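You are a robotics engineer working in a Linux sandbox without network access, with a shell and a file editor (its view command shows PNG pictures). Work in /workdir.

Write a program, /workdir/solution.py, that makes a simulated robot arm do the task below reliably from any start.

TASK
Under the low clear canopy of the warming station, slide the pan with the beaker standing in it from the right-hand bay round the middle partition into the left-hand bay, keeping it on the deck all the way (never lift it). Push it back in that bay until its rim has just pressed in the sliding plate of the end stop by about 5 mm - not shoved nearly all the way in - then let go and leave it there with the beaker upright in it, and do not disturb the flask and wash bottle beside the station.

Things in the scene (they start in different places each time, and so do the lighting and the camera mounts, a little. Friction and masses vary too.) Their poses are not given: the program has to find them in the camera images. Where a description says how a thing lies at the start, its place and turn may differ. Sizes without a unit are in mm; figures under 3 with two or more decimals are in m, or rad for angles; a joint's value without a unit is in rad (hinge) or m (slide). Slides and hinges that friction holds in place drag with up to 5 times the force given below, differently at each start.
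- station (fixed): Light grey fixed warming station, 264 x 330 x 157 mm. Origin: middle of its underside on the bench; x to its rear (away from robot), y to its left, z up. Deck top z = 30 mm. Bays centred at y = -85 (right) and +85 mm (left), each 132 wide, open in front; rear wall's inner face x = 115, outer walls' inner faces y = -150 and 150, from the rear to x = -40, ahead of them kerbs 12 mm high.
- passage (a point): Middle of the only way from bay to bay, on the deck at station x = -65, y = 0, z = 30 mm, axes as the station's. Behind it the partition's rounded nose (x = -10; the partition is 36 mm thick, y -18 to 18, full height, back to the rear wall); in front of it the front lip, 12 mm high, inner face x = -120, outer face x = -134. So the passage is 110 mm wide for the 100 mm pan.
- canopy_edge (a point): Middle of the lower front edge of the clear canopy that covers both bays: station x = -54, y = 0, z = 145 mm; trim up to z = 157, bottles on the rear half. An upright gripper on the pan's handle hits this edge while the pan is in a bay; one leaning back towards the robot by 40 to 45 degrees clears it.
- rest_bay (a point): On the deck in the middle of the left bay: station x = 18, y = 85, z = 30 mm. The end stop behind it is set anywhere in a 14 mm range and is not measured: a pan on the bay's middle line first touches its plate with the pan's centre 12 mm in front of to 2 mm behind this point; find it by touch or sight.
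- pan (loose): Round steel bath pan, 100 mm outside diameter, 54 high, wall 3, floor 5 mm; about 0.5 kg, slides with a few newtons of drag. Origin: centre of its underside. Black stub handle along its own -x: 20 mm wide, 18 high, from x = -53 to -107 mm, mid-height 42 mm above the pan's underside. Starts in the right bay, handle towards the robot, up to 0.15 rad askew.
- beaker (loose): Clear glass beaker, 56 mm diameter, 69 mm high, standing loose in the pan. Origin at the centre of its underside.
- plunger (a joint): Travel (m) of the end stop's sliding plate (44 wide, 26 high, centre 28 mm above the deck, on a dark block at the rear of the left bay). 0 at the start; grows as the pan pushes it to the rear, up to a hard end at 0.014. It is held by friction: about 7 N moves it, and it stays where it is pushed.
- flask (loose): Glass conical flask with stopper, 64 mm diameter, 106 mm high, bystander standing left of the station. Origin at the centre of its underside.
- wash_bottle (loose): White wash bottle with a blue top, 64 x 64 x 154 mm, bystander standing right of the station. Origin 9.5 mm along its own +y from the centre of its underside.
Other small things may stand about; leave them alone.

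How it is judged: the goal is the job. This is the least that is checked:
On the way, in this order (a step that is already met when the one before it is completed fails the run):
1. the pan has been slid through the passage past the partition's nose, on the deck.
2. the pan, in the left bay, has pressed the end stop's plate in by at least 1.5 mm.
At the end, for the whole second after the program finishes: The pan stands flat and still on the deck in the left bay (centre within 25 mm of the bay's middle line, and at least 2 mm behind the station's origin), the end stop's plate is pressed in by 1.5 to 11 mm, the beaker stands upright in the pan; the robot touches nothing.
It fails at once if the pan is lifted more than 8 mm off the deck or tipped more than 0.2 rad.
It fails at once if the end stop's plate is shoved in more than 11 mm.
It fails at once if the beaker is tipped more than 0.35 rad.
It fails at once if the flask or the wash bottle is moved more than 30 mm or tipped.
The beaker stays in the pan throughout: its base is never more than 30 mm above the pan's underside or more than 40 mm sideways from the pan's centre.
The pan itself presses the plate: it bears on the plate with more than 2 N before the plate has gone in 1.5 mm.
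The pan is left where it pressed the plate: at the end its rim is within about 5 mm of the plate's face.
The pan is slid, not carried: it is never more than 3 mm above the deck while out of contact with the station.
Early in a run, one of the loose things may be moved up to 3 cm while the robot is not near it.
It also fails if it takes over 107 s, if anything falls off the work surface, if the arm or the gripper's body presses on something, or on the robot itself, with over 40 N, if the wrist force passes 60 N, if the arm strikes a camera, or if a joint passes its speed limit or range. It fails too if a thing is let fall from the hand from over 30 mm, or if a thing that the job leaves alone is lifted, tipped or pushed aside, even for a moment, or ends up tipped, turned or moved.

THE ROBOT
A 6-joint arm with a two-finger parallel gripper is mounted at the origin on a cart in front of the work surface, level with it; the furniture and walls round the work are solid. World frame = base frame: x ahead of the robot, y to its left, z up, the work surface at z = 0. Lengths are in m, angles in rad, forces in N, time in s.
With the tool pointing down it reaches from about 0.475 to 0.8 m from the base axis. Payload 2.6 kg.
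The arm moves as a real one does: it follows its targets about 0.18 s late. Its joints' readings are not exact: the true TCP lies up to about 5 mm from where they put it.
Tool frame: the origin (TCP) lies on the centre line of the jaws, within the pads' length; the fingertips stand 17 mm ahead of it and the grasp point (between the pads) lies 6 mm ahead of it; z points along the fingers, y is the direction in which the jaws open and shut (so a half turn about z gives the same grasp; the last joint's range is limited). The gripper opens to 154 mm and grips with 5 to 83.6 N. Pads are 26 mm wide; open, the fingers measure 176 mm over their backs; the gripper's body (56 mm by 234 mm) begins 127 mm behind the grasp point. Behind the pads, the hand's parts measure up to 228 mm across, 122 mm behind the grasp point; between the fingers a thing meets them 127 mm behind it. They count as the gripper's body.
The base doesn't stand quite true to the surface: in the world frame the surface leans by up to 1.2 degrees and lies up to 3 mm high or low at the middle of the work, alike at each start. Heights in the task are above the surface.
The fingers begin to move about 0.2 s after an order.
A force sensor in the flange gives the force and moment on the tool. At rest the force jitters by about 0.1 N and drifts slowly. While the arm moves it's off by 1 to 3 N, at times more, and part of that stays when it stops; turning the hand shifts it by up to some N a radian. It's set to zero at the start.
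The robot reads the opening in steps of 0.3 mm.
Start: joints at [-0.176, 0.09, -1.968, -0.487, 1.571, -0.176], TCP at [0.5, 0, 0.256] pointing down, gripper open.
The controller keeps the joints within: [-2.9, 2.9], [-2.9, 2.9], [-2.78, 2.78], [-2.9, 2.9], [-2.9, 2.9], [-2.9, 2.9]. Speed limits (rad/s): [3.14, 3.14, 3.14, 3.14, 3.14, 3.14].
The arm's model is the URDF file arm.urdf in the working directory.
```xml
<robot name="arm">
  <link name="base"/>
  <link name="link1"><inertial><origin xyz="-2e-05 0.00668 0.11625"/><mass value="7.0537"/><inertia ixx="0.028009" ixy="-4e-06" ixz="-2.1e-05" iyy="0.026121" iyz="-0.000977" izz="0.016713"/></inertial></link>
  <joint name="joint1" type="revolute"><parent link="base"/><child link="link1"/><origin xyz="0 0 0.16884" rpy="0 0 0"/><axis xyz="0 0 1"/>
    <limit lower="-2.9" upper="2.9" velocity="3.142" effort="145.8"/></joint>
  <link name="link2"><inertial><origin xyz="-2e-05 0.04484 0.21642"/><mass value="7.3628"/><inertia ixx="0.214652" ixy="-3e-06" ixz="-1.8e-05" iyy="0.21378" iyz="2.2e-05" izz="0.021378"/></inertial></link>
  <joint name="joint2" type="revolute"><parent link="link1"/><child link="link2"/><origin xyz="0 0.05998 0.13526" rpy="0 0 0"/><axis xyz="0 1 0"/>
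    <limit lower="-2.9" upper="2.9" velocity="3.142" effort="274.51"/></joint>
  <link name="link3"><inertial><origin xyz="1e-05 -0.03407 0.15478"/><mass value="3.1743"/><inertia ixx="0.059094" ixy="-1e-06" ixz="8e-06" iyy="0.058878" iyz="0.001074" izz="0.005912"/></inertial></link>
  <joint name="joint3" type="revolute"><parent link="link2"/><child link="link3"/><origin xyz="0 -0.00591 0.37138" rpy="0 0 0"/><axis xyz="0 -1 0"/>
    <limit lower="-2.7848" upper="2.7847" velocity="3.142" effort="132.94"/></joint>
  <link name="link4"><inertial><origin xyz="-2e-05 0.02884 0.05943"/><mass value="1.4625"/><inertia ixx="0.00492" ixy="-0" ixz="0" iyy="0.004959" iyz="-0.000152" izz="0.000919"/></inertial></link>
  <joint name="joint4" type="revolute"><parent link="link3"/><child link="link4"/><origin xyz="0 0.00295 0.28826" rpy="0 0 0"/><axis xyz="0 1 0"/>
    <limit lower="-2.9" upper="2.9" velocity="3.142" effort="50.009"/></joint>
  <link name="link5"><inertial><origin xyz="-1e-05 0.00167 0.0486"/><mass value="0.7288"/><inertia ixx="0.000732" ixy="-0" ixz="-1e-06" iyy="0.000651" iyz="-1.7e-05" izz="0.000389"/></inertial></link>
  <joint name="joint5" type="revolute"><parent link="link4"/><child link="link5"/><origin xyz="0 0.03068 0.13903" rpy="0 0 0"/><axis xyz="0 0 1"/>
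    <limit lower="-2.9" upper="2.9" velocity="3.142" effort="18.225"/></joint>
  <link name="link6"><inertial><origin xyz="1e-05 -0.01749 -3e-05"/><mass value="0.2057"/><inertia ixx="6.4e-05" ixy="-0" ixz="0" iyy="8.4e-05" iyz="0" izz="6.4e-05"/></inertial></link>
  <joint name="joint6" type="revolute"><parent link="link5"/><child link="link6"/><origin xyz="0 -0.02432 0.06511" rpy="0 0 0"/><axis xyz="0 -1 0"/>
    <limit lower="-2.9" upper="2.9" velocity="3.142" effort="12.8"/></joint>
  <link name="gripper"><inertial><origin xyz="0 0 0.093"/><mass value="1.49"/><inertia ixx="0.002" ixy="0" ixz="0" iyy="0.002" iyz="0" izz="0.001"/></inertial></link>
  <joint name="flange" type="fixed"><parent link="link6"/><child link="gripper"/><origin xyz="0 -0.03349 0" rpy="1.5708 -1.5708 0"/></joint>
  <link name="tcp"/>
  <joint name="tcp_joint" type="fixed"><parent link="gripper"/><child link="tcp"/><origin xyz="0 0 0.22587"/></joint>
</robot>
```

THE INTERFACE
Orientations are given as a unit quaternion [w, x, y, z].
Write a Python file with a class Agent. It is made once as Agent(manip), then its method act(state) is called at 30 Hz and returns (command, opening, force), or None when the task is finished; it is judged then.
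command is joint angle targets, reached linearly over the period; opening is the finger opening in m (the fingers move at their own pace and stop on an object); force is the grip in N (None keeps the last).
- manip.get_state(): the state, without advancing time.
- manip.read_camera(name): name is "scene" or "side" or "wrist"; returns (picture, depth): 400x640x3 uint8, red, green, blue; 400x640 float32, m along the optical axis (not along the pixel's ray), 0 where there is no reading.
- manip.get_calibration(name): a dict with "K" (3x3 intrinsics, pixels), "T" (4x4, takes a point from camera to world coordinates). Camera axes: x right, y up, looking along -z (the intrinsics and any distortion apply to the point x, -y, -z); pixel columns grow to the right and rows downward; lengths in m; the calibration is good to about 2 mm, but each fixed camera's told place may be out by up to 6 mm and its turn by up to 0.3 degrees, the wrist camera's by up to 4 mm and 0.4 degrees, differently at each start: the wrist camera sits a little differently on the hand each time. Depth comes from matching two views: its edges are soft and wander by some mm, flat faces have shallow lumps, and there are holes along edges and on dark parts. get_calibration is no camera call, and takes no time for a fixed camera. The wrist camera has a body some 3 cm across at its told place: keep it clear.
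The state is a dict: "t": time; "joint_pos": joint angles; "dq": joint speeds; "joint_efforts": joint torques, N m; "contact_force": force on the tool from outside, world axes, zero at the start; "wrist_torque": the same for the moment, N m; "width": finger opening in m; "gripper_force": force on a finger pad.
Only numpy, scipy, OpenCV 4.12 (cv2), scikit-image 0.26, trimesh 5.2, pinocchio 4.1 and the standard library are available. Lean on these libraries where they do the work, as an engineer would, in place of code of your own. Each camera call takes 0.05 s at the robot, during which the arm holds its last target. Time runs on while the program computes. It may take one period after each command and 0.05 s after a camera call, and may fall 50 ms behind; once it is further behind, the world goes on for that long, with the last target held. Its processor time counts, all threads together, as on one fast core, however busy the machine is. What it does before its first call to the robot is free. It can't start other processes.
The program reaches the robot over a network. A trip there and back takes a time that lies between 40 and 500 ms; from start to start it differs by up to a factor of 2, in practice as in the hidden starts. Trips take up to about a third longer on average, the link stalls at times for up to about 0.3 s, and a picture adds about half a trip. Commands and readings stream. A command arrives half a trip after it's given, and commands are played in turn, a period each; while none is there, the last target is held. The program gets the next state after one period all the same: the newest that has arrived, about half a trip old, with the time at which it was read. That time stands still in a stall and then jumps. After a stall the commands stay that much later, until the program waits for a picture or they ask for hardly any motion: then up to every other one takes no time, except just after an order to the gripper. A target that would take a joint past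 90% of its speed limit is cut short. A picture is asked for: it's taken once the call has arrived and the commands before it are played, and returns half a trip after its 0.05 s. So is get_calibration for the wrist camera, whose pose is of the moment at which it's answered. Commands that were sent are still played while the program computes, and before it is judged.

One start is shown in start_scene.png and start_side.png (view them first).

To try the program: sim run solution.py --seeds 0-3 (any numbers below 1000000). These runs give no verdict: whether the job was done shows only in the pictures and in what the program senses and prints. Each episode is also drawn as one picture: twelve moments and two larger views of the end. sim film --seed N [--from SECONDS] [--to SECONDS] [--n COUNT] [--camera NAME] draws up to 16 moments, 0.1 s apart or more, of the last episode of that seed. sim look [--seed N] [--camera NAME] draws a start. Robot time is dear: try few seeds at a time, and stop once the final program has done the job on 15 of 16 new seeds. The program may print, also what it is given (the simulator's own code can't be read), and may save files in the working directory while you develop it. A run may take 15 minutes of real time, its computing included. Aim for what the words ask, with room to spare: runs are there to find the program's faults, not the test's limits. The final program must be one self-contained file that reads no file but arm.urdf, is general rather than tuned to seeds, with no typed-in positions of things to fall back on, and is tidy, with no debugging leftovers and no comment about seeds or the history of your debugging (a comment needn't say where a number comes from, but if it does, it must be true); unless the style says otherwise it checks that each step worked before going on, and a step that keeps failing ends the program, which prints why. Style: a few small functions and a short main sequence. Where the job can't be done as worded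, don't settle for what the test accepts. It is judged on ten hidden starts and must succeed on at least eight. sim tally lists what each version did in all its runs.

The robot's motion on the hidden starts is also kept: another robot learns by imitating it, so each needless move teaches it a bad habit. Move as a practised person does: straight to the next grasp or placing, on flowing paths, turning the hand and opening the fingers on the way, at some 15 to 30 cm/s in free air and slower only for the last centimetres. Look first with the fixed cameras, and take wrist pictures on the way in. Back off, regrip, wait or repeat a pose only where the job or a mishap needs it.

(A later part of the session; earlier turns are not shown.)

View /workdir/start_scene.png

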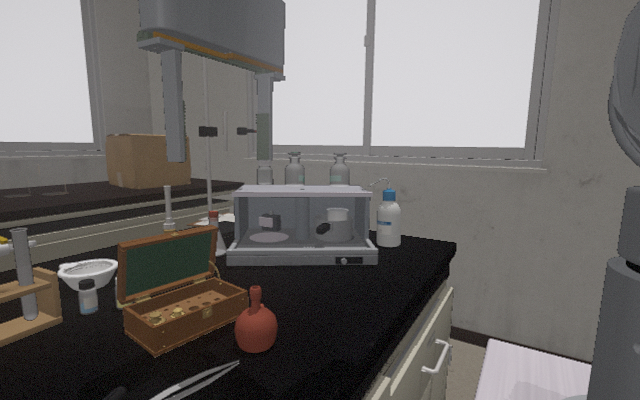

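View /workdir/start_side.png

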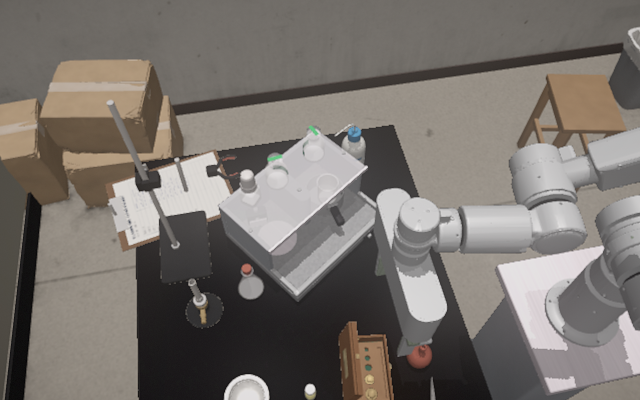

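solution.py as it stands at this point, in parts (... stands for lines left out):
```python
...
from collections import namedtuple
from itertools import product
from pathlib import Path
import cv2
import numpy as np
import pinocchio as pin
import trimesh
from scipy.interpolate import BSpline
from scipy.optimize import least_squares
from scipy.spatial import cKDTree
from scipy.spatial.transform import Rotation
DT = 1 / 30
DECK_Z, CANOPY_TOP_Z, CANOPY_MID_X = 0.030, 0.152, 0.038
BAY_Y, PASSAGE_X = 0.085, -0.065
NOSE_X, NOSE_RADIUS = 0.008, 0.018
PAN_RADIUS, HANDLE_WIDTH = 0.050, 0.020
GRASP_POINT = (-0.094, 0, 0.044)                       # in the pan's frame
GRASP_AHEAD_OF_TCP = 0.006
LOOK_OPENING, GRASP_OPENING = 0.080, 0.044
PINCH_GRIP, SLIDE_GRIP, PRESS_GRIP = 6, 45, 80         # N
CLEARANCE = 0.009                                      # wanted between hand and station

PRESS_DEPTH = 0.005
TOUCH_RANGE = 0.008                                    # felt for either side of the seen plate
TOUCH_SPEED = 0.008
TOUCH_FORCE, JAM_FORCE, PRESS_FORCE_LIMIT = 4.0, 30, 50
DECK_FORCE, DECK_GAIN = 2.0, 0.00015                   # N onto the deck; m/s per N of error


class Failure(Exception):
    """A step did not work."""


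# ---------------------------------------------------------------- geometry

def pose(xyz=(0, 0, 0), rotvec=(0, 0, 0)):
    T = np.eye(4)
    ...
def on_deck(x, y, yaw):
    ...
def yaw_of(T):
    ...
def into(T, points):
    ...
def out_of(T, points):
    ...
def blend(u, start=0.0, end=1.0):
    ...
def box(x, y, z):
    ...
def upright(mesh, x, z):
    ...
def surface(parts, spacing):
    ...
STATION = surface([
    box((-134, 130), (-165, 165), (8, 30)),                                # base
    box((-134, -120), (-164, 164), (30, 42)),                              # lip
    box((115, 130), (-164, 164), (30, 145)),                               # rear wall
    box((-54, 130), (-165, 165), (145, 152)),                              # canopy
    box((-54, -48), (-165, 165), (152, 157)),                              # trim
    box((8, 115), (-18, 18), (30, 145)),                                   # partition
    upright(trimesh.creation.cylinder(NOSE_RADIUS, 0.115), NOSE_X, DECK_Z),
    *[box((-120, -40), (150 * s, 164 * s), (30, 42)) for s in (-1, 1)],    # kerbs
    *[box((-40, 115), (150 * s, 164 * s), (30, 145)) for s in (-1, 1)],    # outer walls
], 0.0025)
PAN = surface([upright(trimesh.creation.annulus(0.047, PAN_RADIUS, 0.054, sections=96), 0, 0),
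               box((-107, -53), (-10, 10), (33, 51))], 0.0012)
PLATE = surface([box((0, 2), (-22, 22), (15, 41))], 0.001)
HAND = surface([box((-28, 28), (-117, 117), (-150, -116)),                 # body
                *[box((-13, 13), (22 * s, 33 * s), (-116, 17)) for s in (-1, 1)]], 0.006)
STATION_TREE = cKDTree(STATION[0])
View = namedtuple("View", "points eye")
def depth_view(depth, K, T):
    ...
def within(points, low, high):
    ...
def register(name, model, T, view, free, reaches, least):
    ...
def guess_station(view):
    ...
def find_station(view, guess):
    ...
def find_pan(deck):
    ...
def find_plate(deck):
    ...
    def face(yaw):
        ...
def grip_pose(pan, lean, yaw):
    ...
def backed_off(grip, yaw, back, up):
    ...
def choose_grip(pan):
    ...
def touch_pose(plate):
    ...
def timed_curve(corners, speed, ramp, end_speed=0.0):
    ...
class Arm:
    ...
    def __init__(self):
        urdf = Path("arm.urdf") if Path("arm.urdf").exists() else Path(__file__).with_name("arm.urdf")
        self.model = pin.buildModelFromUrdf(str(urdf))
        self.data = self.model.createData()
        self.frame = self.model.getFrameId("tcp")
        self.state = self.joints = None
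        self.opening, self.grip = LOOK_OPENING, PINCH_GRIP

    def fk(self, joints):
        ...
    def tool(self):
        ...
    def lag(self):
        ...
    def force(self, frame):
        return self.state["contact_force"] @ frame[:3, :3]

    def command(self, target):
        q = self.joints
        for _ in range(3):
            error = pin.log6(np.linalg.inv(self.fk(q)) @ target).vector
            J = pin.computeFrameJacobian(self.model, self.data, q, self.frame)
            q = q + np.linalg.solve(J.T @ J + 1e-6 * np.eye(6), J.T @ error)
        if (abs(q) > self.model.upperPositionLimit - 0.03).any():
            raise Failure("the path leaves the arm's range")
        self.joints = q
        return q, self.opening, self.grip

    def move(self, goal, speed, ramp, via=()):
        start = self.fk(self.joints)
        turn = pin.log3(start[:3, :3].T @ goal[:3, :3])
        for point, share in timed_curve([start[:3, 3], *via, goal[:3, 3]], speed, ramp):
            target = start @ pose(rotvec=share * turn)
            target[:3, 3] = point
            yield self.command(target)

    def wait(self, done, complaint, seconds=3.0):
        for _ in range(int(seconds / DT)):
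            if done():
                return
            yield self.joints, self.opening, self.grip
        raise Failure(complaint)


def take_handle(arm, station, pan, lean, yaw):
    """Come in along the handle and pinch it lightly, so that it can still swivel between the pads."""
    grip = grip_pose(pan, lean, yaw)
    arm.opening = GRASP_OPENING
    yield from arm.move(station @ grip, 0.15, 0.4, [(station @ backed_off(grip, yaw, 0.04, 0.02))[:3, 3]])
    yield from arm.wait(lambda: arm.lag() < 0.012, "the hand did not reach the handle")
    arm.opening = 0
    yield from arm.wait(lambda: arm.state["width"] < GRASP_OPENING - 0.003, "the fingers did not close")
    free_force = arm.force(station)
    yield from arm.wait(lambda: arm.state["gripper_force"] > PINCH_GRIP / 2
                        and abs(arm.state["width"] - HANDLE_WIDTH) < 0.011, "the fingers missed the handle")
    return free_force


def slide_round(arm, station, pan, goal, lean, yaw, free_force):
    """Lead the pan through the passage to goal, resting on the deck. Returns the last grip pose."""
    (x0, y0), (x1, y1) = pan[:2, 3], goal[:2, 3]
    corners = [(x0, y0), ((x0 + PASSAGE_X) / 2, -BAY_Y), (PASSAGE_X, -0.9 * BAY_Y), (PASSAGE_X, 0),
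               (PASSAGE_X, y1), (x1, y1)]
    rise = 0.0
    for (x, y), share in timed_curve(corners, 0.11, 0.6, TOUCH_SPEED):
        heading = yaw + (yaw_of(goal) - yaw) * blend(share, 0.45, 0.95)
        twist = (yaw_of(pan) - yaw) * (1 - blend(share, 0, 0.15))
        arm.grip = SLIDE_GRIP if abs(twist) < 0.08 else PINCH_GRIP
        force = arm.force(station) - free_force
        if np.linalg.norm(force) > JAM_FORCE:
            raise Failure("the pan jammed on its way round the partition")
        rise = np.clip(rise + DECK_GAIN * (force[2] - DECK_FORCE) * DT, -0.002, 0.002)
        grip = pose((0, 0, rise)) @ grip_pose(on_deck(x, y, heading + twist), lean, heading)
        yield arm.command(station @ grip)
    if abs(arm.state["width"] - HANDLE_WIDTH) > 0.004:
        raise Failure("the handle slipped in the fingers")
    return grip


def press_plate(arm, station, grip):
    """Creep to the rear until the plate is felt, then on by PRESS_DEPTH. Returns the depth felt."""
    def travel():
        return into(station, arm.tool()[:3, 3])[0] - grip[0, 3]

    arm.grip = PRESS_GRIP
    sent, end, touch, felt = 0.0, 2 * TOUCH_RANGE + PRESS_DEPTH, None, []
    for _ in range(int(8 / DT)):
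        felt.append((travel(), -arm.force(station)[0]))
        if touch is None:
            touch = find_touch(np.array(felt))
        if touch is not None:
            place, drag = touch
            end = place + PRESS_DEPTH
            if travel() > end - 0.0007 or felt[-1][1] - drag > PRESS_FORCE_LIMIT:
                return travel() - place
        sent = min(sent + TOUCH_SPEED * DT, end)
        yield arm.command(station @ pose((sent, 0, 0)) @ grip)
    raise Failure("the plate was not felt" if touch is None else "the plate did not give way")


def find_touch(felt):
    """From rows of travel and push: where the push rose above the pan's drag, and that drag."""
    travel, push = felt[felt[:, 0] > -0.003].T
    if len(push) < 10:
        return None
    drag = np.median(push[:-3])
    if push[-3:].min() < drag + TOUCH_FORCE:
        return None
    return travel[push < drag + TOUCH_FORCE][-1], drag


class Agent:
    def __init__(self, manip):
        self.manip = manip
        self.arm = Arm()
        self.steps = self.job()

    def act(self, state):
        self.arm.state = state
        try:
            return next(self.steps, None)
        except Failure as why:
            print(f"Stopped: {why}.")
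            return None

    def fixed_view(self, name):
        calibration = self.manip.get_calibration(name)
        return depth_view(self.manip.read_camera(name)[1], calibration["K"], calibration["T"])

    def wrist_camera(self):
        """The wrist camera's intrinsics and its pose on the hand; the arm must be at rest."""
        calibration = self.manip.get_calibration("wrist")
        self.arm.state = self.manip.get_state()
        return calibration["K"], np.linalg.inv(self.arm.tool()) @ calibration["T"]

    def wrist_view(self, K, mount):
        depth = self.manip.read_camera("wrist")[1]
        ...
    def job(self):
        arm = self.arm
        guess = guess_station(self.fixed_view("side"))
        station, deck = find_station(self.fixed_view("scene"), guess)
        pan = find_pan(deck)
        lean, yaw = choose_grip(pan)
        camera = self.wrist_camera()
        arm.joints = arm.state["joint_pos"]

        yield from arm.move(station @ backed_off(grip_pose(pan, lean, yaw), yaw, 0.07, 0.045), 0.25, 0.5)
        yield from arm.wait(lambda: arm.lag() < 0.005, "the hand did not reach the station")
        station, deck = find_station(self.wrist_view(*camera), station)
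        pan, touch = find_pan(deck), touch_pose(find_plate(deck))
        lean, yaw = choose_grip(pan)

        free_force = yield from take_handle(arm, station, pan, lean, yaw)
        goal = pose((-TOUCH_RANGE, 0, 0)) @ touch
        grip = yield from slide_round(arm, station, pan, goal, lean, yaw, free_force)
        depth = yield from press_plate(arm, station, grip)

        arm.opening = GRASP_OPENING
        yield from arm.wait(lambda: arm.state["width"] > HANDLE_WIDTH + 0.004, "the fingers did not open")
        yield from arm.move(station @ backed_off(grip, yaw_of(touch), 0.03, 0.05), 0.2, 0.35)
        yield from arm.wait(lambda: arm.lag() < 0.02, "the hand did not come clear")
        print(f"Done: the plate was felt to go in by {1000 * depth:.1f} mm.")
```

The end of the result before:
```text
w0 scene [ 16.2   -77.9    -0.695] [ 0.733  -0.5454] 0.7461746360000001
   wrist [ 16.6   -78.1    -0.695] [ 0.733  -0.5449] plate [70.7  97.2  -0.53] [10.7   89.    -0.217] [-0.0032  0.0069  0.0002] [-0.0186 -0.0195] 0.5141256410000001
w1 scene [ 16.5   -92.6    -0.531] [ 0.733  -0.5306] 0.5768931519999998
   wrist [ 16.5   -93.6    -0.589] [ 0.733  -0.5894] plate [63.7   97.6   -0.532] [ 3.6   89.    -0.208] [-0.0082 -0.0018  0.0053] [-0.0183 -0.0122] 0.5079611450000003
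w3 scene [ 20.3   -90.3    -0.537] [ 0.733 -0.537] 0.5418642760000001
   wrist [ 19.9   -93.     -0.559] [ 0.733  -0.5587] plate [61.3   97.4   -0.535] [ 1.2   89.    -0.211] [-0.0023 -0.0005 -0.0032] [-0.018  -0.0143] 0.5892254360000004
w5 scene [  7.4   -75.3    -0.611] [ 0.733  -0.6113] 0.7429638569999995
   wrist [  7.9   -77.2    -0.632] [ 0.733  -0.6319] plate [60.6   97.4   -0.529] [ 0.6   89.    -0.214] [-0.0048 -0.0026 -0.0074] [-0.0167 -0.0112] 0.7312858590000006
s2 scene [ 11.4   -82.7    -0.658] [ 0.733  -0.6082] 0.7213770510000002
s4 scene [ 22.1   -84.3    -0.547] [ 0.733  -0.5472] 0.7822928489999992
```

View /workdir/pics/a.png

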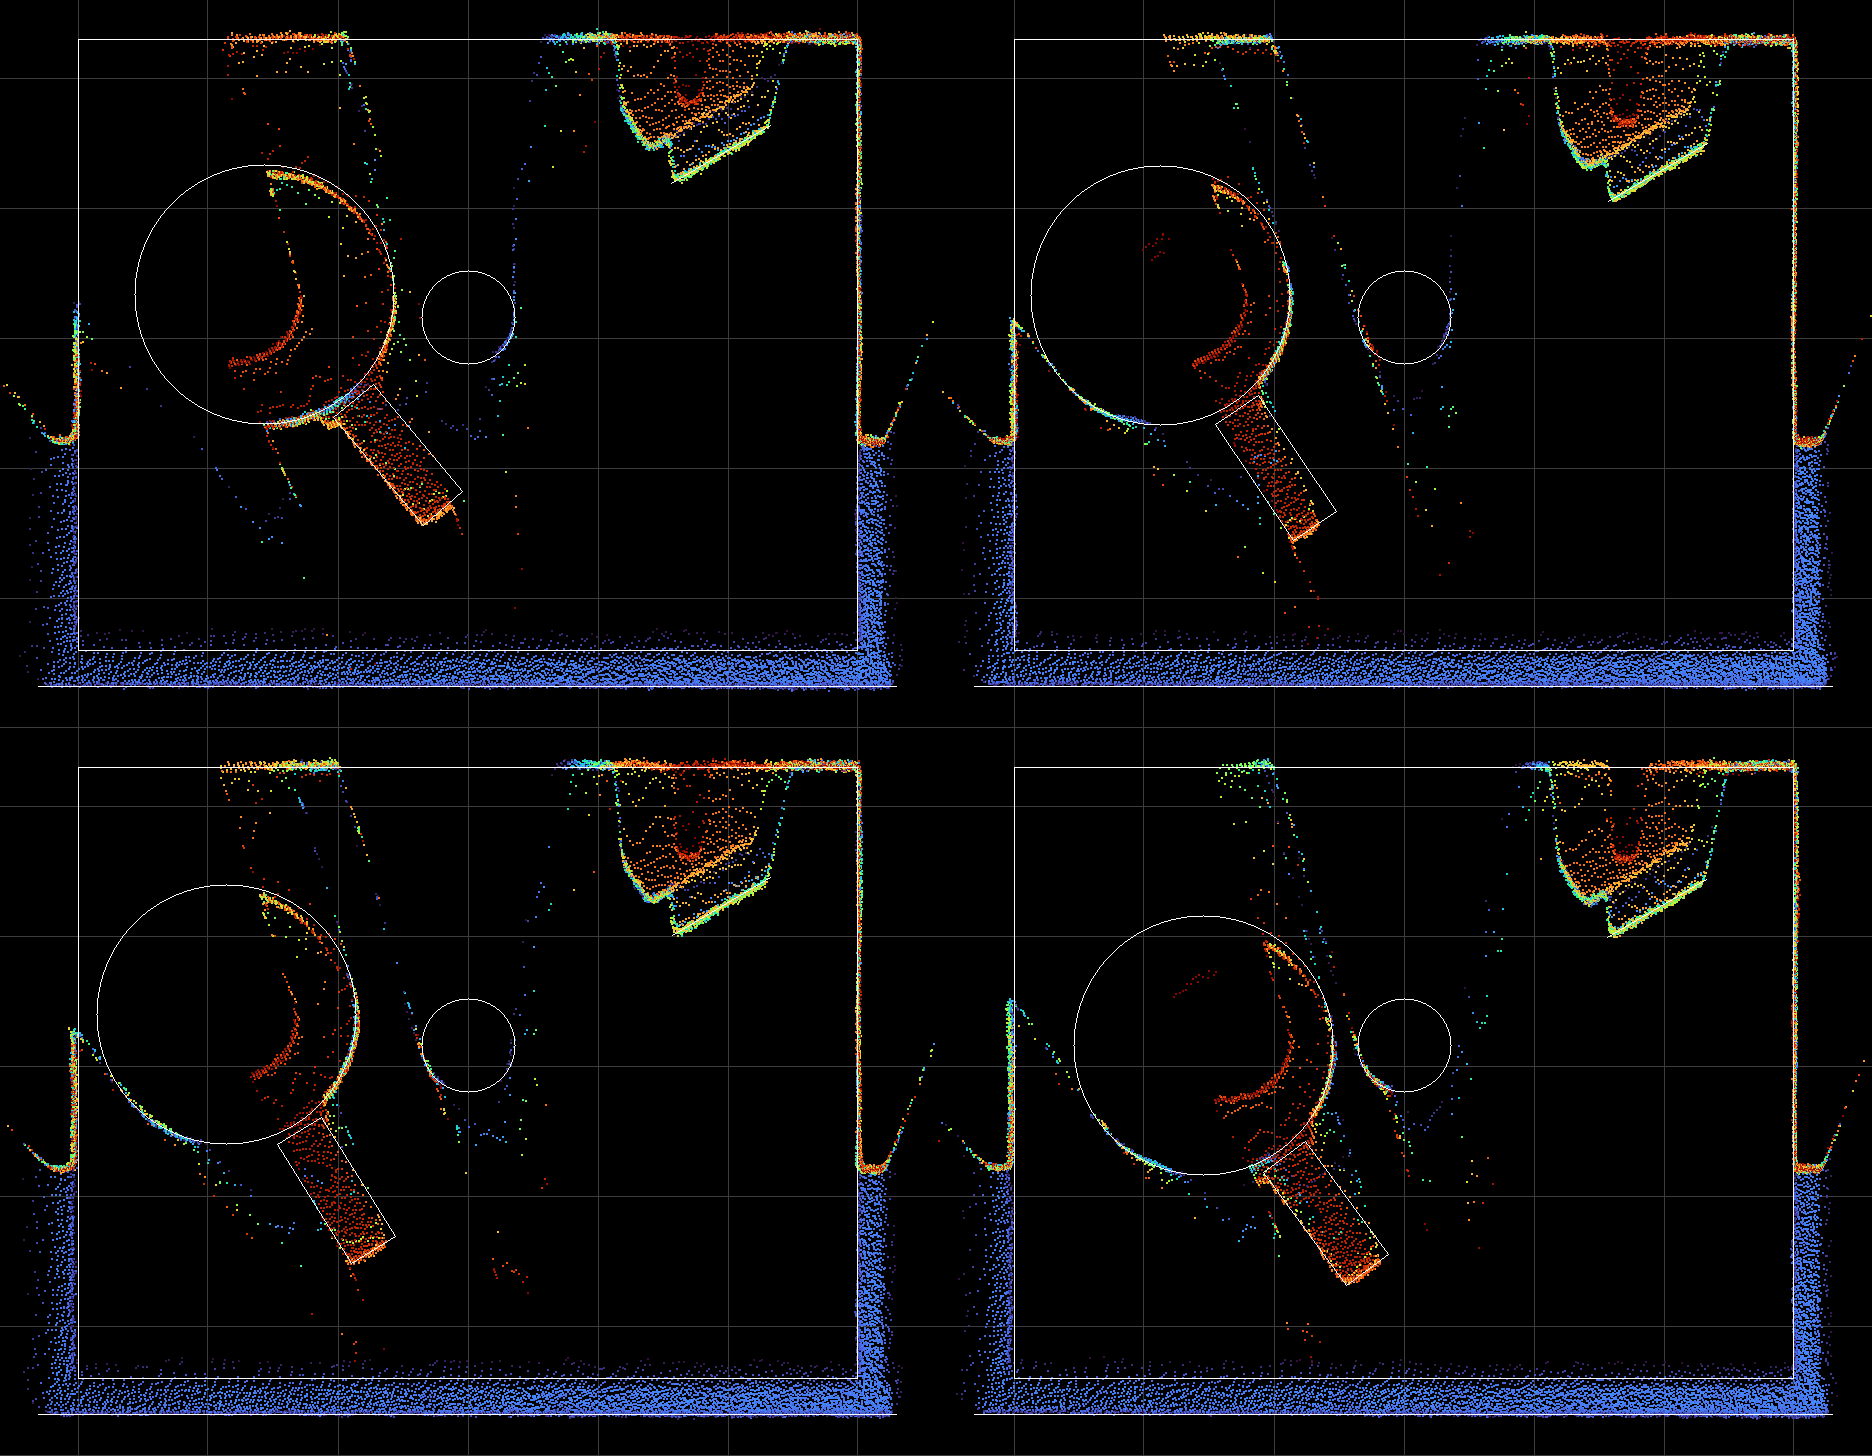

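```bash
cd /workdir; cat > tail.py <<'E'

import pickle, time
_A = Agent; REC = {'log': [], 'calls': []}
def _wrap(name):
    f = globals()[name]
    def g(*a):
        r = f(*a); REC['calls'].append((name, len(REC['log']), None if hasattr(r, 'send') else r)); return r
    globals()[name] = g
for _n in 'find_station find_pan find_plate touch_pose choose_grip take_handle slide_round press_plate'.split(): _wrap(_n)
_f = lambda T: '(%.1f %.1f %.3f)' % (T[0,3]*1e3, T[1,3]*1e3, yaw_of(T))
_all = lambda n: [c[2] for c in REC['calls'] if c[0] == n]
class Agent(_A):
    def __init__(s, m):
        REC.update(log=[], calls=[], views=[]); super().__init__(m)
    def act(s, st):
        c = super().act(st); REC['log'].append((st, c))
        if c is None: pickle.dump(REC, open('/workdir/d/c_%d.pkl' % time.time_ns(), 'wb'))
        return c
    def wrist_view(s, *cam):
        s.cam = cam; v = super().wrist_view(*cam); REC['views'].append((np.float32(v.points), v.eye)); return v
    def job(s):
        try:
            yield from super().job()
        finally:
            print('pan', *map(_f, _all('find_pan')), 'grip', np.round(_all('choose_grip')[-1:], 2), 'plate', *map(_f, _all('find_plate')), 'touch', *map(_f, _all('touch_pose')))
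            REC['calls'] = [(a, b, c[0] if a == 'find_station' else c) for a, b, c in REC['calls']]
        S = _all('find_station')[-1]; n = len(REC['calls']); touch = _all('touch_pose')[-1]; pl0 = _all('find_plate')[-1]; arm = s.arm
        arm.opening = .08
        yield from arm.move(S @ backed_off(grip_pose(touch, .733, yaw_of(touch)), yaw_of(touch), .06, .05), .1, .4)
        yield from arm.wait(lambda: arm.lag() < .001, 'x')
        S2, deck = find_station(s.wrist_view(*s.cam), S)
        pan = register('pan', PAN, pose((.005,0,0)) @ touch, deck, [0,1,5], (.008,.004,.003), 100)
        print('END pan', _f(pan), 'dx %.1f' % (1e3*(pan-touch)[0,3]), 'station shift', (into(S, S2[:3,3])*1e3).round(1))
        if TRUTH:
            y = yaw_of(pan); yield from take_handle(arm, S2, pan, .733, y); arm.grip = 30
            yield from arm.move(S2 @ grip_pose(on_deck(-.062,.08,y), .733, y), .1, .4)
            g = grip_pose(on_deck(-.065,-.02,-.4), .733, -.4)
            yield from arm.move(S2 @ g, .1, .4); arm.opening = .15
            yield from arm.wait(lambda: arm.state['width'] > .14, 'x')
            _, deck = find_station(s.wrist_view(*s.cam), S); pl = find_plate(deck)
            print('PLATE after', _f(pl), 'moved', (into(pl0, pl[:3,3])*1e3).round(1))
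        del REC['calls'][n:]
E
cat > go.sh <<'E'
t=$1; shift
(cat solution.py; echo "TRUTH=$t"; cat tail.py) > dev.py
for i in "$@"; do sim run dev.py --seeds $i | grep -v '^1 run'; mv d/c_*.pkl d/r$i.pkl; done
E
cat > lg.py <<'E'
from solution import *
import pickle,sys
np.set_printoptions(precision=1,suppress=True,linewidth=170,floatmode='fixed',sign=' ')
R=pickle.load(open(f'd/r{sys.argv[1]}.pkl','rb'));A=Arm()
S=[c[2] for c in R['calls'] if c[0]=='find_station'][-1];mk={c[1]:c[0] for c in R['calls']}
i0=[k for k in mk if mk[k]==(sys.argv[3] if len(sys.argv)>3 else 'take_handle')][0];F0=R['log'][i0][0]['contact_force']
for i,(st,c) in enumerate(R['log'][:max(mk)+110]):
    if i in mk:print(mk[i])
    if c is None or i<i0 or i%int(sys.argv[2]):continue
    print('%.2f'%st['t'],into(S,A.fk(c[0])[:3,3])*1e3,into(S,A.fk(st['joint_pos'])[:3,3])*1e3,'F',(st['contact_force']-F0)@S[:3,:3],'w %.1f g %.0f'%(st['width']*1e3,st['gripper_force']),'q4 %.2f q6 %.2f'%(c[0][3],c[0][5]))
E
bash go.sh 1 0; python3 lg.py 0 3
```

```text
seed 0: ran (18.99 s, 0.18 s of it while the program computed)
  peaks (forces smoothed over 0.04 s; joint_speed as a share of its limit): {'wrist_N': 21.58, 'joint_speed': 0.47}
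  printed:
    pan (16.2 -77.9 -0.695) (16.5 -77.7 -0.698) grip [[ 0.73 -0.55]] plate (70.7 97.7 -0.528) touch (10.6 89.0 -0.208)
    Stopped: the plate did not give way.
seed 0 drawn, picture: /workdir/pics/film_11_0.png
choose_grip
take_handle
4.16 [-115.9   14.5  123.2] [-116.2   14.6  123.5] F [ 0.3  0.5 -0.4] w 80.1 g 0 q4 -1.17 q6 -1.65
4.26 [-113.1   13.4  120.3] [-116.2   14.6  123.5] F [ 0.2  0.9 -0.5] w 80.1 g 0 q4 -1.19 q6 -1.66
4.38 [-106.5   10.5  113.6] [-116.2   14.6  123.5] F [ 0.2  0.7 -0.6] w 80.1 g 0 q4 -1.22 q6 -1.67
4.42 [-96.2   5.7 104.5] [-116.2   14.6  123.5] F [-0.0  0.7 -0.5] w 80.1 g 0 q4 -1.28 q6 -1.70
4.52 [-84.7  -0.3  95.4] [-116.2   14.6  123.6] F [ 0.0  0.6 -0.7] w 80.1 g 0 q4 -1.33 q6 -1.73
4.67 [-73.3  -6.6  87.4] [-116.2   14.7  123.6] F [-0.1  0.6 -0.7] w 80.1 g 0 q4 -1.38 q6 -1.76
4.72 [-64.5 -11.8  81.8] [-116.1   14.8  123.5] F [-0.2  0.8 -0.2] w 80.1 g 0 q4 -1.42 q6 -1.79
4.83 [-60.0 -14.6  79.1] [-114.2   14.5  122.2] F [-0.2  0.9  0.0] w 69.9 g 0 q4 -1.44 q6 -1.80
4.95 [-59.0 -15.2  78.5] [-107.9   11.9  115.9] F [-0.2  1.5  0.2] w 47.2 g 0 q4 -1.44 q6 -1.80
5.07 [-59.0 -15.2  78.5] [-97.9   6.5 105.9] F [ 0.8  1.0 -0.6] w 44.4 g 0 q4 -1.44 q6 -1.80
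5.16 [-59.0 -15.2  78.5] [-88.7   0.5  97.1] F [ 0.5 -0.8 -0.9] w 44.1 g 0 q4 -1.44 q6 -1.80
5.26 [-59.0 -15.2  78.5] [-78.9  -7.2  87.7] F [ 1.7  0.6  0.5] w 44.1 g 0 q4 -1.44 q6 -1.80
5.29 [-59.0 -15.2  78.5] [-76.0  -9.7  84.9] F [ 1.1  0.9 -0.4] w 44.1 g 0 q4 -1.44 q6 -1.80
5.39 [-59.0 -15.2  78.5] [-68.2 -15.1  79.1] F [ 0.5  0.5 -0.7] w 44.1 g 0 q4 -1.44 q6 -1.80
5.57 [-59.0 -15.2  78.5] [-60.7 -16.5  78.1] F [ 0.8  0.2  0.0] w 44.1 g 0 q4 -1.44 q6 -1.80
5.62 [-59.0 -15.2  78.5] [-60.0 -16.2  78.4] F [-0.0  0.1  0.2] w 44.1 g 0 q4 -1.44 q6 -1.80
5.77 [-59.0 -15.2  78.5] [-59.2 -15.7  78.9] F [ 0.5  0.7 -0.3] w 44.1 g 0 q4 -1.44 q6 -1.80
5.85 [-59.0 -15.2  78.5] [-59.0 -15.5  78.9] F [ 0.3  0.8 -0.3] w 44.1 g 0 q4 -1.44 q6 -1.80
5.88 [-59.0 -15.2  78.5] [-59.1 -15.3  78.8] F [ 0.6  1.0 -0.0] w 44.1 g 0 q4 -1.44 q6 -1.80
5.98 [-59.0 -15.2  78.5] [-59.1 -15.3  78.6] F [ 0.5  0.7 -0.1] w 44.1 g 0 q4 -1.44 q6 -1.80
slide_round
6.18 [-59.0 -15.2  78.5] [-58.9 -15.4  78.5] F [ 0.2  0.4 -0.0] w 23.5 g 6 q4 -1.44 q6 -1.80
6.28 [-59.8 -15.3  78.4] [-58.9 -15.3  78.5] F [ 0.5  0.9 -0.2] w 23.2 g 6 q4 -1.44 q6 -1.80
6.32 [-62.8 -16.0  78.4] [-58.9 -15.3  78.5] F [ 0.3  0.9 -0.2] w 23.2 g 6 q4 -1.44 q6 -1.80
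6.42 [-69.1 -18.0  78.4] [-58.9 -15.3  78.5] F [ 0.2  1.0 -0.3] w 23.2 g 6 q4 -1.45 q6 -1.79
6.58 [-79.2 -21.8  78.3] [-58.9 -15.3  78.5] F [ 0.3  0.3  0.2] w 23.2 g 6 q4 -1.46 q6 -1.78
6.67 [-92.0 -26.8  78.3] [-58.9 -15.3  78.5] F [ 0.1  0.3  0.5] w 23.2 g 6 q4 -1.48 q6 -1.76
6.74 [-104.9  -30.7   78.3] [-58.9 -15.3  78.5] F [-0.0  0.4  0.4] w 23.2 g 6 q4 -1.49 q6 -1.74
6.84 [-116.1  -31.1   78.3] [-58.9 -15.2  78.5] F [ 0.4  0.2 -1.3] w 23.2 g 6 q4 -1.49 q6 -1.72
6.96 [-127.0  -29.9   78.3] [-60.2 -16.7  78.2] F [ 0.6  1.0  3.1] w 22.4 g 6 q4 -1.47 q6 -1.69
7.08 [-136.9  -25.6   78.3] [-65.4 -20.9  77.1] F [ 3.3  1.8  4.6] w 19.9 g 45 q4 -1.44 q6 -1.67
7.19 [-143.5  -17.0   78.3] [-78.1 -23.6  77.2] F [ 1.6  1.6  1.7] w 19.9 g 45 q4 -1.40 q6 -1.64
7.28 [-146.9   -6.6   78.3] [-88.3 -26.8  77.1] F [ 2.7  1.0  1.2] w 19.9 g 45 q4 -1.35 q6 -1.62
7.35 [-148.4    4.3   78.3] [-97.6 -29.2  77.1] F [ 2.3  1.0  2.7] w 19.9 g 45 q4 -1.31 q6 -1.60
7.47 [-148.6   15.2   78.3] [-111.5  -30.5   77.1] F [ 1.8  0.3  0.3] w 19.9 g 45 q4 -1.26 q6 -1.58
7.57 [-148.6   26.2   78.3] [-123.3  -28.6   77.4] F [ 1.0  0.8 -1.8] w 19.9 g 45 q4 -1.22 q6 -1.57
7.66 [-148.8   36.9   78.2] [-132.8  -25.8   77.3] F [ 1.1 -0.7 -2.1] w 19.9 g 45 q4 -1.19 q6 -1.56
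7.78 [-149.4   46.7   78.2] [-142.5  -20.4   76.9] F [-0.5 -1.7  1.0] w 19.9 g 45 q4 -1.17 q6 -1.56
7.85 [-150.5   55.8   78.2] [-145.8  -13.8   77.0] F [ 1.2 -0.4  1.7] w 19.9 g 45 q4 -1.18 q6 -1.58
7.91 [-151.8   64.3   78.2] [-147.7   -7.7   77.0] F [-0.4 -0.1  1.8] w 19.9 g 45 q4 -1.20 q6 -1.61
8.09 [-153.3   72.3   78.2] [-150.1   12.0   77.4] F [-0.0 -0.2 -0.3] w 19.9 g 45 q4 -1.23 q6 -1.64
8.18 [-154.8   79.9   78.1] [-151.1   22.2   77.9] F [ 0.5  0.3 -5.0] w 19.9 g 45 q4 -1.27 q6 -1.68
8.28 [-155.8   87.4   78.0] [-151.2   32.3   79.0] F [ 0.8  0.9 -4.3] w 19.9 g 45 q4 -1.32 q6 -1.72
8.36 [-154.2   94.3   77.9] [-151.3   41.0   79.0] F [ 2.0 -0.2 -5.1] w 19.9 g 45 q4 -1.37 q6 -1.77
8.49 [-149.4  100.1   77.8] [-152.0   53.8   78.0] F [ 0.6  0.8 -3.0] w 19.9 g 45 q4 -1.41 q6 -1.82
8.52 [-141.9  104.1   77.7] [-152.1   55.5   77.8] F [ 0.6 -1.2 -1.9] w 19.9 g 45 q4 -1.46 q6 -1.88
8.68 [-132.8  106.3   77.7] [-153.5   69.9   77.9] F [ 1.5 -0.8 -2.1] w 19.9 g 45 q4 -1.51 q6 -1.93
8.77 [-122.7  107.5   77.6] [-154.3   76.1   78.0] F [ 2.3 -0.2 -1.7] w 19.9 g 45 q4 -1.54 q6 -1.98
8.88 [-112.9  108.3   77.6] [-155.0   84.0   78.1] F [ 1.1 -1.2 -2.8] w 19.9 g 45 q4 -1.56 q6 -2.01
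8.97 [-104.7  108.9   77.6] [-153.6   91.1   78.1] F [ 2.6 -1.2 -0.2] w 19.9 g 45 q4 -1.56 q6 -2.02
9.08 [-98.8 109.2  77.5] [-150.4   98.5   78.2] F [ 2.5 -3.1 -0.2] w 19.9 g 45 q4 -1.56 q6 -2.03
9.13 [-95.4 109.3  77.5] [-149.3  102.4   78.2] F [ 1.0 -1.0  0.4] w 19.9 g 45 q4 -1.56 q6 -2.04
9.22 [-93.8 109.3  77.5] [-143.9  107.2   78.4] F [ 0.9 -1.6  0.3] w 19.9 g 45 q4 -1.56 q6 -2.04
press_plate
9.38 [-93.0 109.3  77.5] [-130.1  110.2   78.4] F [ 1.5 -0.9  1.2] w 19.9 g 45 q4 -1.56 q6 -2.04
9.45 [-92.2 109.3  77.5] [-122.8  111.0   78.4] F [ 1.9 -0.8  1.8] w 19.9 g 45 q4 -1.56 q6 -2.04
9.57 [-91.4 109.3  77.5] [-111.3  111.8   78.5] F [ 1.5 -0.4  2.2] w 19.9 g 45 q4 -1.56 q6 -2.05
9.68 [-90.6 109.3  77.5] [-103.1  110.9   78.6] F [ 3.3 -0.9  3.3] w 19.9 g 45 q4 -1.56 q6 -2.05
9.78 [-89.8 109.3  77.5] [-97.5 110.1  78.6] F [ 2.3 -0.8  3.2] w 19.9 g 45 q4 -1.56 q6 -2.05
9.89 [-89.0 109.3  77.5] [-94.6 109.7  78.6] F [ 1.7 -1.3  4.6] w 19.6 g 80 q4 -1.56 q6 -2.05
9.99 [-88.2 109.3  77.5] [-93.1 109.6  78.5] F [ 1.3 -1.2  5.0] w 19.6 g 80 q4 -1.56 q6 -2.05
10.08 [-87.4 109.3  77.5] [-92.1 109.5  78.5] F [ 0.4 -0.4  5.4] w 19.6 g 80 q4 -1.56 q6 -2.05
10.13 [-86.6 109.3  77.5] [-91.6 109.5  78.5] F [ 0.7  0.1  5.7] w 19.6 g 80 q4 -1.56 q6 -2.05
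10.21 [-85.8 109.3  77.5] [-91.0 109.5  78.5] F [ 0.6 -0.6  6.0] w 19.6 g 80 q4 -1.56 q6 -2.06
10.37 [-85.0 109.3  77.5] [-89.6 109.4  78.5] F [ 0.9 -0.9  7.3] w 19.6 g 80 q4 -1.56 q6 -2.06
10.49 [-84.2 109.3  77.5] [-88.6 109.4  78.5] F [ 0.4 -0.5  6.8] w 19.6 g 80 q4 -1.56 q6 -2.06
10.58 [-83.4 109.3  77.5] [-87.9 109.4  78.5] F [ 0.4 -0.5  7.2] w 19.6 g 80 q4 -1.56 q6 -2.06
10.68 [-82.6 109.3  77.5] [-87.1 109.4  78.5] F [ 0.8 -0.1  7.5] w 19.6 g 80 q4 -1.56 q6 -2.06
10.77 [-81.8 109.3  77.5] [-86.4 109.4  78.5] F [ 0.3 -0.9  7.6] w 19.6 g 80 q4 -1.56 q6 -2.06
10.85 [-81.0 109.3  77.5] [-85.7 109.4  78.5] F [ 0.2 -0.8  7.6] w 19.6 g 80 q4 -1.56 q6 -2.06
10.94 [-80.2 109.3  77.5] [-85.0 109.4  78.5] F [ 0.4 -0.6  7.0] w 19.6 g 80 q4 -1.56 q6 -2.07
11.05 [-79.4 109.3  77.5] [-84.1 109.4  78.5] F [ 0.5 -0.3  6.9] w 19.6 g 80 q4 -1.56 q6 -2.07
11.13 [-78.6 109.3  77.5] [-83.8 109.5  78.5] F [-2.5 -2.2  8.3] w 19.6 g 80 q4 -1.56 q6 -2.07
11.21 [-77.8 109.3  77.5] [-83.6 109.7  78.5] F [-6.0 -2.9  9.6] w 19.6 g 80 q4 -1.56 q6 -2.07
11.37 [-78.8 109.3  77.5] [-83.3 110.4  78.4] F [-10.5  -4.4  12.1] w 19.6 g 80 q4 -1.56 q6 -2.07
11.49 [-78.8 109.3  77.5] [-83.0 111.0  78.4] F [-12.8  -3.7  12.9] w 19.6 g 80 q4 -1.56 q6 -2.07
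11.57 [-78.8 109.3  77.5] [-82.7 111.4  78.5] F [-13.4  -2.9  13.8] w 19.6 g 80 q4 -1.56 q6 -2.07
11.68 [-78.8 109.3  77.5] [-82.2 111.8  78.5] F [-13.5  -2.9  14.3] w 19.6 g 80 q4 -1.56 q6 -2.07
11.78 [-78.8 109.3  77.5] [-81.6 112.2  78.6] F [-13.7  -1.4  14.5] w 19.6 g 80 q4 -1.56 q6 -2.07
11.88 [-78.8 109.3  77.5] [-81.4 112.3  78.6] F [-13.2  -1.4  13.9] w 19.6 g 80 q4 -1.56 q6 -2.07
11.98 [-78.8 109.3  77.5] [-81.4 112.3  78.6] F [-13.1  -1.1  14.0] w 19.6 g 80 q4 -1.56 q6 -2.07
12.07 [-78.8 109.3  77.5] [-81.4 112.3  78.6] F [-13.4  -1.1  13.9] w 19.6 g 80 q4 -1.56 q6 -2.07
12.18 [-78.8 109.3  77.5] [-81.4 112.3  78.6] F [-13.3  -1.2  13.9] w 19.6 g 80 q4 -1.56 q6 -2.07
12.28 [-78.8 109.3  77.5] [-81.4 112.3  78.6] F [-13.1  -1.2  13.8] w 19.6 g 80 q4 -1.56 q6 -2.07
12.38 [-78.8 109.3  77.5] [-81.4 112.3  78.6] F [-13.5  -1.1  13.9] w 19.6 g 80 q4 -1.56 q6 -2.07
12.48 [-78.8 109.3  77.5] [-81.4 112.3  78.6] F [-13.2  -1.1  14.0] w 19.6 g 80 q4 -1.56 q6 -2.07
12.56 [-78.8 109.3  77.5] [-81.4 112.3  78.6] F [-13.3  -1.3  13.9] w 19.6 g 80 q4 -1.56 q6 -2.07
12.66 [-78.8 109.3  77.5] [-81.4 112.3  78.6] F [-13.3  -0.9  14.2] w 19.6 g 80 q4 -1.56 q6 -2.07
12.76 [-78.8 109.3  77.5] [-81.4 112.3  78.6] F [-13.2  -1.2  14.0] w 19.6 g 80 q4 -1.56 q6 -2.07
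12.88 [-78.8 109.3  77.5] [-81.4 112.3  78.6] F [-13.3  -1.1  14.0] w 19.6 g 80 q4 -1.56 q6 -2.07
12.98 [-78.8 109.3  77.5] [-81.4 112.3  78.6] F [-13.4  -1.2  14.0] w 19.6 g 80 q4 -1.56 q6 -2.07
```

```bash
cd /workdir; python3 - <<'E'
s=open('solution.py').read()
a=s.index('def take_handle'); b=s.index('class Agent')
s=s[:a]+'''def take_handle(arm, station, pan, lean, yaw):
    """Come in along the handle and pinch it lightly, so that it can still swivel. True if held."""
    grip = grip_pose(pan, lean, yaw)
    arm.opening = GRASP_OPENING
    yield from arm.move(station @ grip, 0.15, 0.45, [(station @ backed_off(grip, yaw, 0.04, 0.02))[:3, 3]])
    arm.opening = 0
    yield from arm.wait(lambda: arm.state["gripper_force"] > PINCH_GRIP / 2 and arm.lag() < 0.005
                        or arm.state["width"] < HANDLE_WIDTH / 2, "the hand was stopped short of the handle")
    return arm.state["width"] > HANDLE_WIDTH - 0.003


def follow_deck(rise, upward_force):
    """The next height correction, which keeps the pan lightly pressed onto the deck."""
    return np.clip(rise + DECK_GAIN * (upward_force - DECK_FORCE) * DT, -0.003, 0.003)


def slide_round(arm, station, pan, goal, lean, yaw):
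    """Lead the pan by its handle through the passage to goal. Returns the height correction."""
    (x0, y0), (x1, y1) = pan[:2, 3], goal[:2, 3]
    corners = [(x0, y0), ((x0 + PASSAGE_X) / 2, -BAY_Y), (PASSAGE_X, -0.8 * BAY_Y), (PASSAGE_X, 0),
               (PASSAGE_X, y1), (x1, y1)]
    rise = 0.0
    for (x, y), share in timed_curve(corners, SLIDE_SPEED, 0.6, TOUCH_SPEED):
        heading = yaw + (yaw_of(goal) - yaw) * blend(share, 0.1, 0.95)
        twist = (yaw_of(pan) - yaw) * (1 - blend(share, 0, 0.15))
        arm.grip = SLIDE_GRIP if abs(twist) < 0.08 else PINCH_GRIP
        force = arm.force(station)
        if np.linalg.norm(force) > JAM_FORCE:
            raise Failure("the pan jammed on its way round the partition")
        rise = follow_deck(rise, force[2])
        grip = grip_pose(on_deck(x, y, heading + twist), lean, heading)
        yield arm.command(station @ pose((0, 0, rise)) @ grip)
    if abs(arm.state["width"] - HANDLE_WIDTH) > 0.004:
        raise Failure("the handle slipped in the fingers")
    return rise


def find_touch(time, sent, travel, push):
    """The travel at which the push rose above the pan's drag, and the arm's delay at that moment."""
    creeping = push[travel > -0.002]
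    if len(creeping) < 10:
        return None
    threshold = np.median(creeping[:-3]) + TOUCH_FORCE
    if push[-3:].min() < threshold:
        return None
    last_free = np.flatnonzero(push < threshold)[-1]
    return travel[last_free], time[last_free] - np.interp(travel[last_free], sent, time)


def press_plate(arm, start, lean, rise, depth):
    """Creep ahead from the pan's world pose start until the plate is felt, then on by depth.

    The arm gives under load, so the target is led on by as much as the hand has fallen short of
    the target sent one delay earlier. Returns the depth reached.
    """
    grip = grip_pose(np.eye(4), lean, 0)
    sent, aside, touch, history = 0.0, 0.0, None, {}
    for _ in range(int(10 / DT)):
        travel, drift, _ = into(start, arm.tool()[:3, 3]) - grip[:3, 3]
        now, force = arm.state["t"], arm.force(start)
        history[now] = now, sent, travel, -force[0]
        record = np.array(list(history.values())).T
        touch = touch or find_touch(*record)
        limit = 2 * TOUCH_RANGE + depth
        if touch:
            place, delay = touch
            if travel > place + depth - 0.0007:
                return travel - place
            limit = place + depth + np.interp(now - delay, *record[:2]) - travel
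            aside -= DRIFT_GAIN * drift * DT
        if np.linalg.norm(force) < PRESS_FORCE_LIMIT:
            sent += np.clip(limit - sent, 0, TOUCH_SPEED * DT)
        rise = follow_deck(rise, force[2])
        yield arm.command(start @ pose((sent, aside, rise)) @ grip)
    raise Failure("the plate did not give way" if touch else "the plate was not felt")


def let_go(arm, station, yaw):
    """Take the load off the arm, open the fingers and draw back."""
    rest = arm.tool()
    yield from arm.move(rest, 0.05, 0.12)
    arm.opening = GRASP_OPENING
    yield from arm.wait(lambda: arm.state["width"] > HANDLE_WIDTH + 0.004, "the fingers did not open")
    yield from arm.move(station @ backed_off(np.linalg.inv(station) @ rest, yaw, 0.035, 0.05), 0.2, 0.35)
    yield from arm.wait(lambda: arm.lag() < 0.02, "the hand did not come clear")


'''+s[b:]
a=s.index('        yield from arm.move(station @ backed_off(grip_pose(pan')
s=s[:a]+'''        for _ in range(3):
            arm.opening = LOOK_OPENING
            yield from arm.move(station @ backed_off(grip_pose(pan, lean, yaw), yaw, 0.07, 0.045), 0.25, 0.6)
            yield from arm.wait(lambda: arm.lag() < 0.005, "the hand did not reach the station")
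            station, deck = find_station(self.wrist_view(*camera), station)
            pan, touch = find_pan(deck), touch_pose(find_plate(deck))
            lean, yaw = choose_grip(pan)
            if (yield from take_handle(arm, station, pan, lean, yaw)):
                break
        else:
            raise Failure("the fingers keep missing the handle")

        arm.tare = arm.state["contact_force"]
        near_plate = touch @ pose((-TOUCH_RANGE, 0, 0))
        rise = yield from slide_round(arm, station, pan, near_plate, lean, yaw)
        depth = yield from press_plate(arm, station @ near_plate, lean, rise, PRESS_DEPTH)
        yield from let_go(arm, station, yaw_of(touch))
        print(f"Done: the plate was felt to go in by {1000 * depth:.1f} mm.")
'''
s=s.replace('return self.state["contact_force"] @','return (self.state["contact_force"] - self.tare) @').replace('self.state = self.joints = None','self.state = self.joints = self.tare = None')
s=s.replace('TOUCH_SPEED = 0.008','SLIDE_SPEED, TOUCH_SPEED = 0.09, 0.008').replace('DECK_GAIN = 2.0, 0.00015 ','DECK_GAIN = 3.5, 0.00015 ').replace("m/s per N of error\n","m/s per N of error\nDRIFT_GAIN = 0.8                                       # 1/s, against the arm giving sideways\n")
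open('solution.py','w').write(s)
E
bash go.sh 1 0 3 5; python3 lg.py 5 4 slide_round
```

```text
seed 0: ran (24.57 s, 0.36 s of it while the program computed)
  peaks (forces smoothed over 0.04 s; joint_speed as a share of its limit): {'wrist_N': 21.16, 'joint_speed': 0.46}
  printed:
    Done: the plate was felt to go in by 4.3 mm.
    pan (16.2 -77.9 -0.695) (16.5 -77.8 -0.699) grip [[ 0.73 -0.55]] plate (71.0 98.0 -0.542) touch (10.6 89.0 -0.199)
    END pan (17.9 93.5 -0.209) dx 7.3 station shift [ 0.1 -0.1  1.8]
    PLATE after (75.9 95.9 -0.531) moved [5.3 0.7 0. ]
seed 0 drawn, picture: /workdir/pics/film_12_0.png
seed 3: ran (30.47 s, 0.28 s of it while the program computed)
  peaks (forces smoothed over 0.04 s; joint_speed as a share of its limit): {'wrist_N': 22.82, 'joint_speed': 0.63}
  printed:
    Done: the plate was felt to go in by 4.3 mm.
    pan (20.3 -90.3 -0.537) (20.1 -93.0 -0.547) grip [[ 0.73 -0.55]] plate (61.2 98.0 -0.526) touch (1.2 89.0 -0.203)
    END pan (7.1 92.3 -0.188) dx 5.9 station shift [ 0.5 -1.7  1.5]
    PLATE after (65.5 96.4 -0.537) moved [4.5 0.9 0. ]
seed 3 drawn, picture: /workdir/pics/film_13_3.png
seed 5: ran (12.31 s, 0.1 s of it while the program computed)
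  peaks (forces smoothed over 0.04 s; joint_speed as a share of its limit): {'wrist_N': 28.84, 'joint_speed': 0.49}
  printed:
    pan (7.4 -75.3 -0.611) (7.9 -76.7 -0.607) grip [[ 0.73 -0.61]] plate (61.1 98.4 -0.533) touch (0.8 89.0 -0.192)
    Stopped: the pan jammed on its way round the partition.
seed 5 drawn, picture: /workdir/pics/film_14_5.png
choose_grip
take_handle
slide_round
6.90 [-72.6 -20.8  78.4] [-73.3 -19.9  78.8] F [ 0.0  0.0  0.0] w 20.1 g 6 q4 -1.34 q6 -1.65
7.03 [-73.9 -21.0  78.4] [-73.0 -20.0  78.8] F [-0.5  1.1  0.2] w 20.1 g 6 q4 -1.34 q6 -1.65
7.16 [-78.3 -22.0  78.3] [-72.7 -20.2  78.8] F [-0.2  1.1  0.6] w 20.1 g 6 q4 -1.35 q6 -1.64
7.33 [-86.5 -23.4  78.3] [-72.5 -20.4  78.8] F [-0.2  1.0  0.8] w 20.1 g 6 q4 -1.35 q6 -1.63
7.47 [-97.6 -24.6  78.2] [-72.5 -20.6  78.8] F [ 0.4  0.8  0.8] w 19.9 g 45 q4 -1.34 q6 -1.61
7.50 [-109.7  -24.9   78.2] [-72.3 -20.6  78.8] F [ 0.1  1.6  1.2] w 19.9 g 45 q4 -1.34 q6 -1.59
7.63 [-121.9  -23.7   78.1] [-72.4 -20.6  78.8] F [ 0.3  1.9  0.9] w 19.9 g 45 q4 -1.34 q6 -1.57
7.84 [-133.4  -19.8   78.1] [-73.2 -22.7  78.5] F [ 2.3  2.8  4.0] w 19.9 g 45 q4 -1.34 q6 -1.56
7.97 [-141.9  -12.2   78.2] [-75.7 -26.6  77.9] F [ 4.0  2.9  7.0] w 19.9 g 45 q4 -1.33 q6 -1.56
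8.03 [-147.2   -3.0   78.2] [-78.6 -27.9  77.8] F [ 4.0  2.0  7.3] w 19.9 g 45 q4 -1.33 q6 -1.56
8.16 [-150.1    6.6   78.3] [-88.1 -29.2  77.9] F [ 4.5  0.5  6.6] w 19.9 g 45 q4 -1.34 q6 -1.58
8.42 [-151.7   16.0   78.3] [-113.2  -26.1   78.3] F [ 3.4  0.3  3.6] w 19.9 g 45 q4 -1.36 q6 -1.60
8.56 [-153.1   25.2   78.3] [-125.5  -22.6   78.4] F [ 1.7  1.4  4.0] w 19.9 g 45 q4 -1.38 q6 -1.63
8.67 [-154.4   34.3   78.3] [-131.7  -20.1   78.4] F [ 3.2 -0.7  4.3] w 19.9 g 45 q4 -1.41 q6 -1.66
8.78 [-155.7   43.3   78.3] [-138.1  -15.4   78.4] F [ 3.6 -1.6  5.0] w 19.9 g 45 q4 -1.43 q6 -1.69
8.90 [-156.9   52.2   78.4] [-144.3   -9.8   78.3] F [ 3.2 -1.8  5.7] w 19.9 g 45 q4 -1.46 q6 -1.72
9.03 [-157.9   61.2   78.4] [-149.5   -1.5   78.7] F [ 0.8 -2.8  4.5] w 19.9 g 45 q4 -1.48 q6 -1.76
9.22 [-158.8   70.4   78.5] [-152.0   13.1   78.7] F [ 0.9 -2.9  5.2] w 19.9 g 45 q4 -1.50 q6 -1.79
9.28 [-159.0   79.7   78.5] [-152.4   17.9   78.6] F [ 1.2 -3.6  6.2] w 19.9 g 45 q4 -1.52 q6 -1.81
9.45 [-156.4   88.9   78.6] [-153.6   29.5   78.6] F [ 1.2 -3.3  5.8] w 19.9 g 45 q4 -1.53 q6 -1.84
9.58 [-150.5   96.9   78.6] [-154.7   38.6   78.6] F [ 0.8 -4.0  7.0] w 19.9 g 45 q4 -1.54 q6 -1.87
9.73 [-141.4  102.7   78.7] [-156.1   48.9   78.7] F [ 1.7 -3.1  7.3] w 19.9 g 45 q4 -1.55 q6 -1.91
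9.87 [-130.7  106.2   78.8] [-157.1   57.9   78.7] F [ 1.3 -4.2  7.1] w 19.9 g 45 q4 -1.57 q6 -1.94
10.00 [-119.8  108.2   78.8] [-157.9   66.8   78.7] F [ 1.9 -4.3  6.8] w 19.9 g 45 q4 -1.57 q6 -1.97
10.08 [-111.2  109.0   78.9] [-158.5   72.8   78.8] F [ 1.7 -4.6  6.9] w 19.9 g 45 q4 -1.58 q6 -1.98
10.22 [-106.0  109.2   79.0] [-157.8   82.0   78.9] F [ 0.7 -6.2  8.0] w 19.9 g 44 q4 -1.58 q6 -1.99
```

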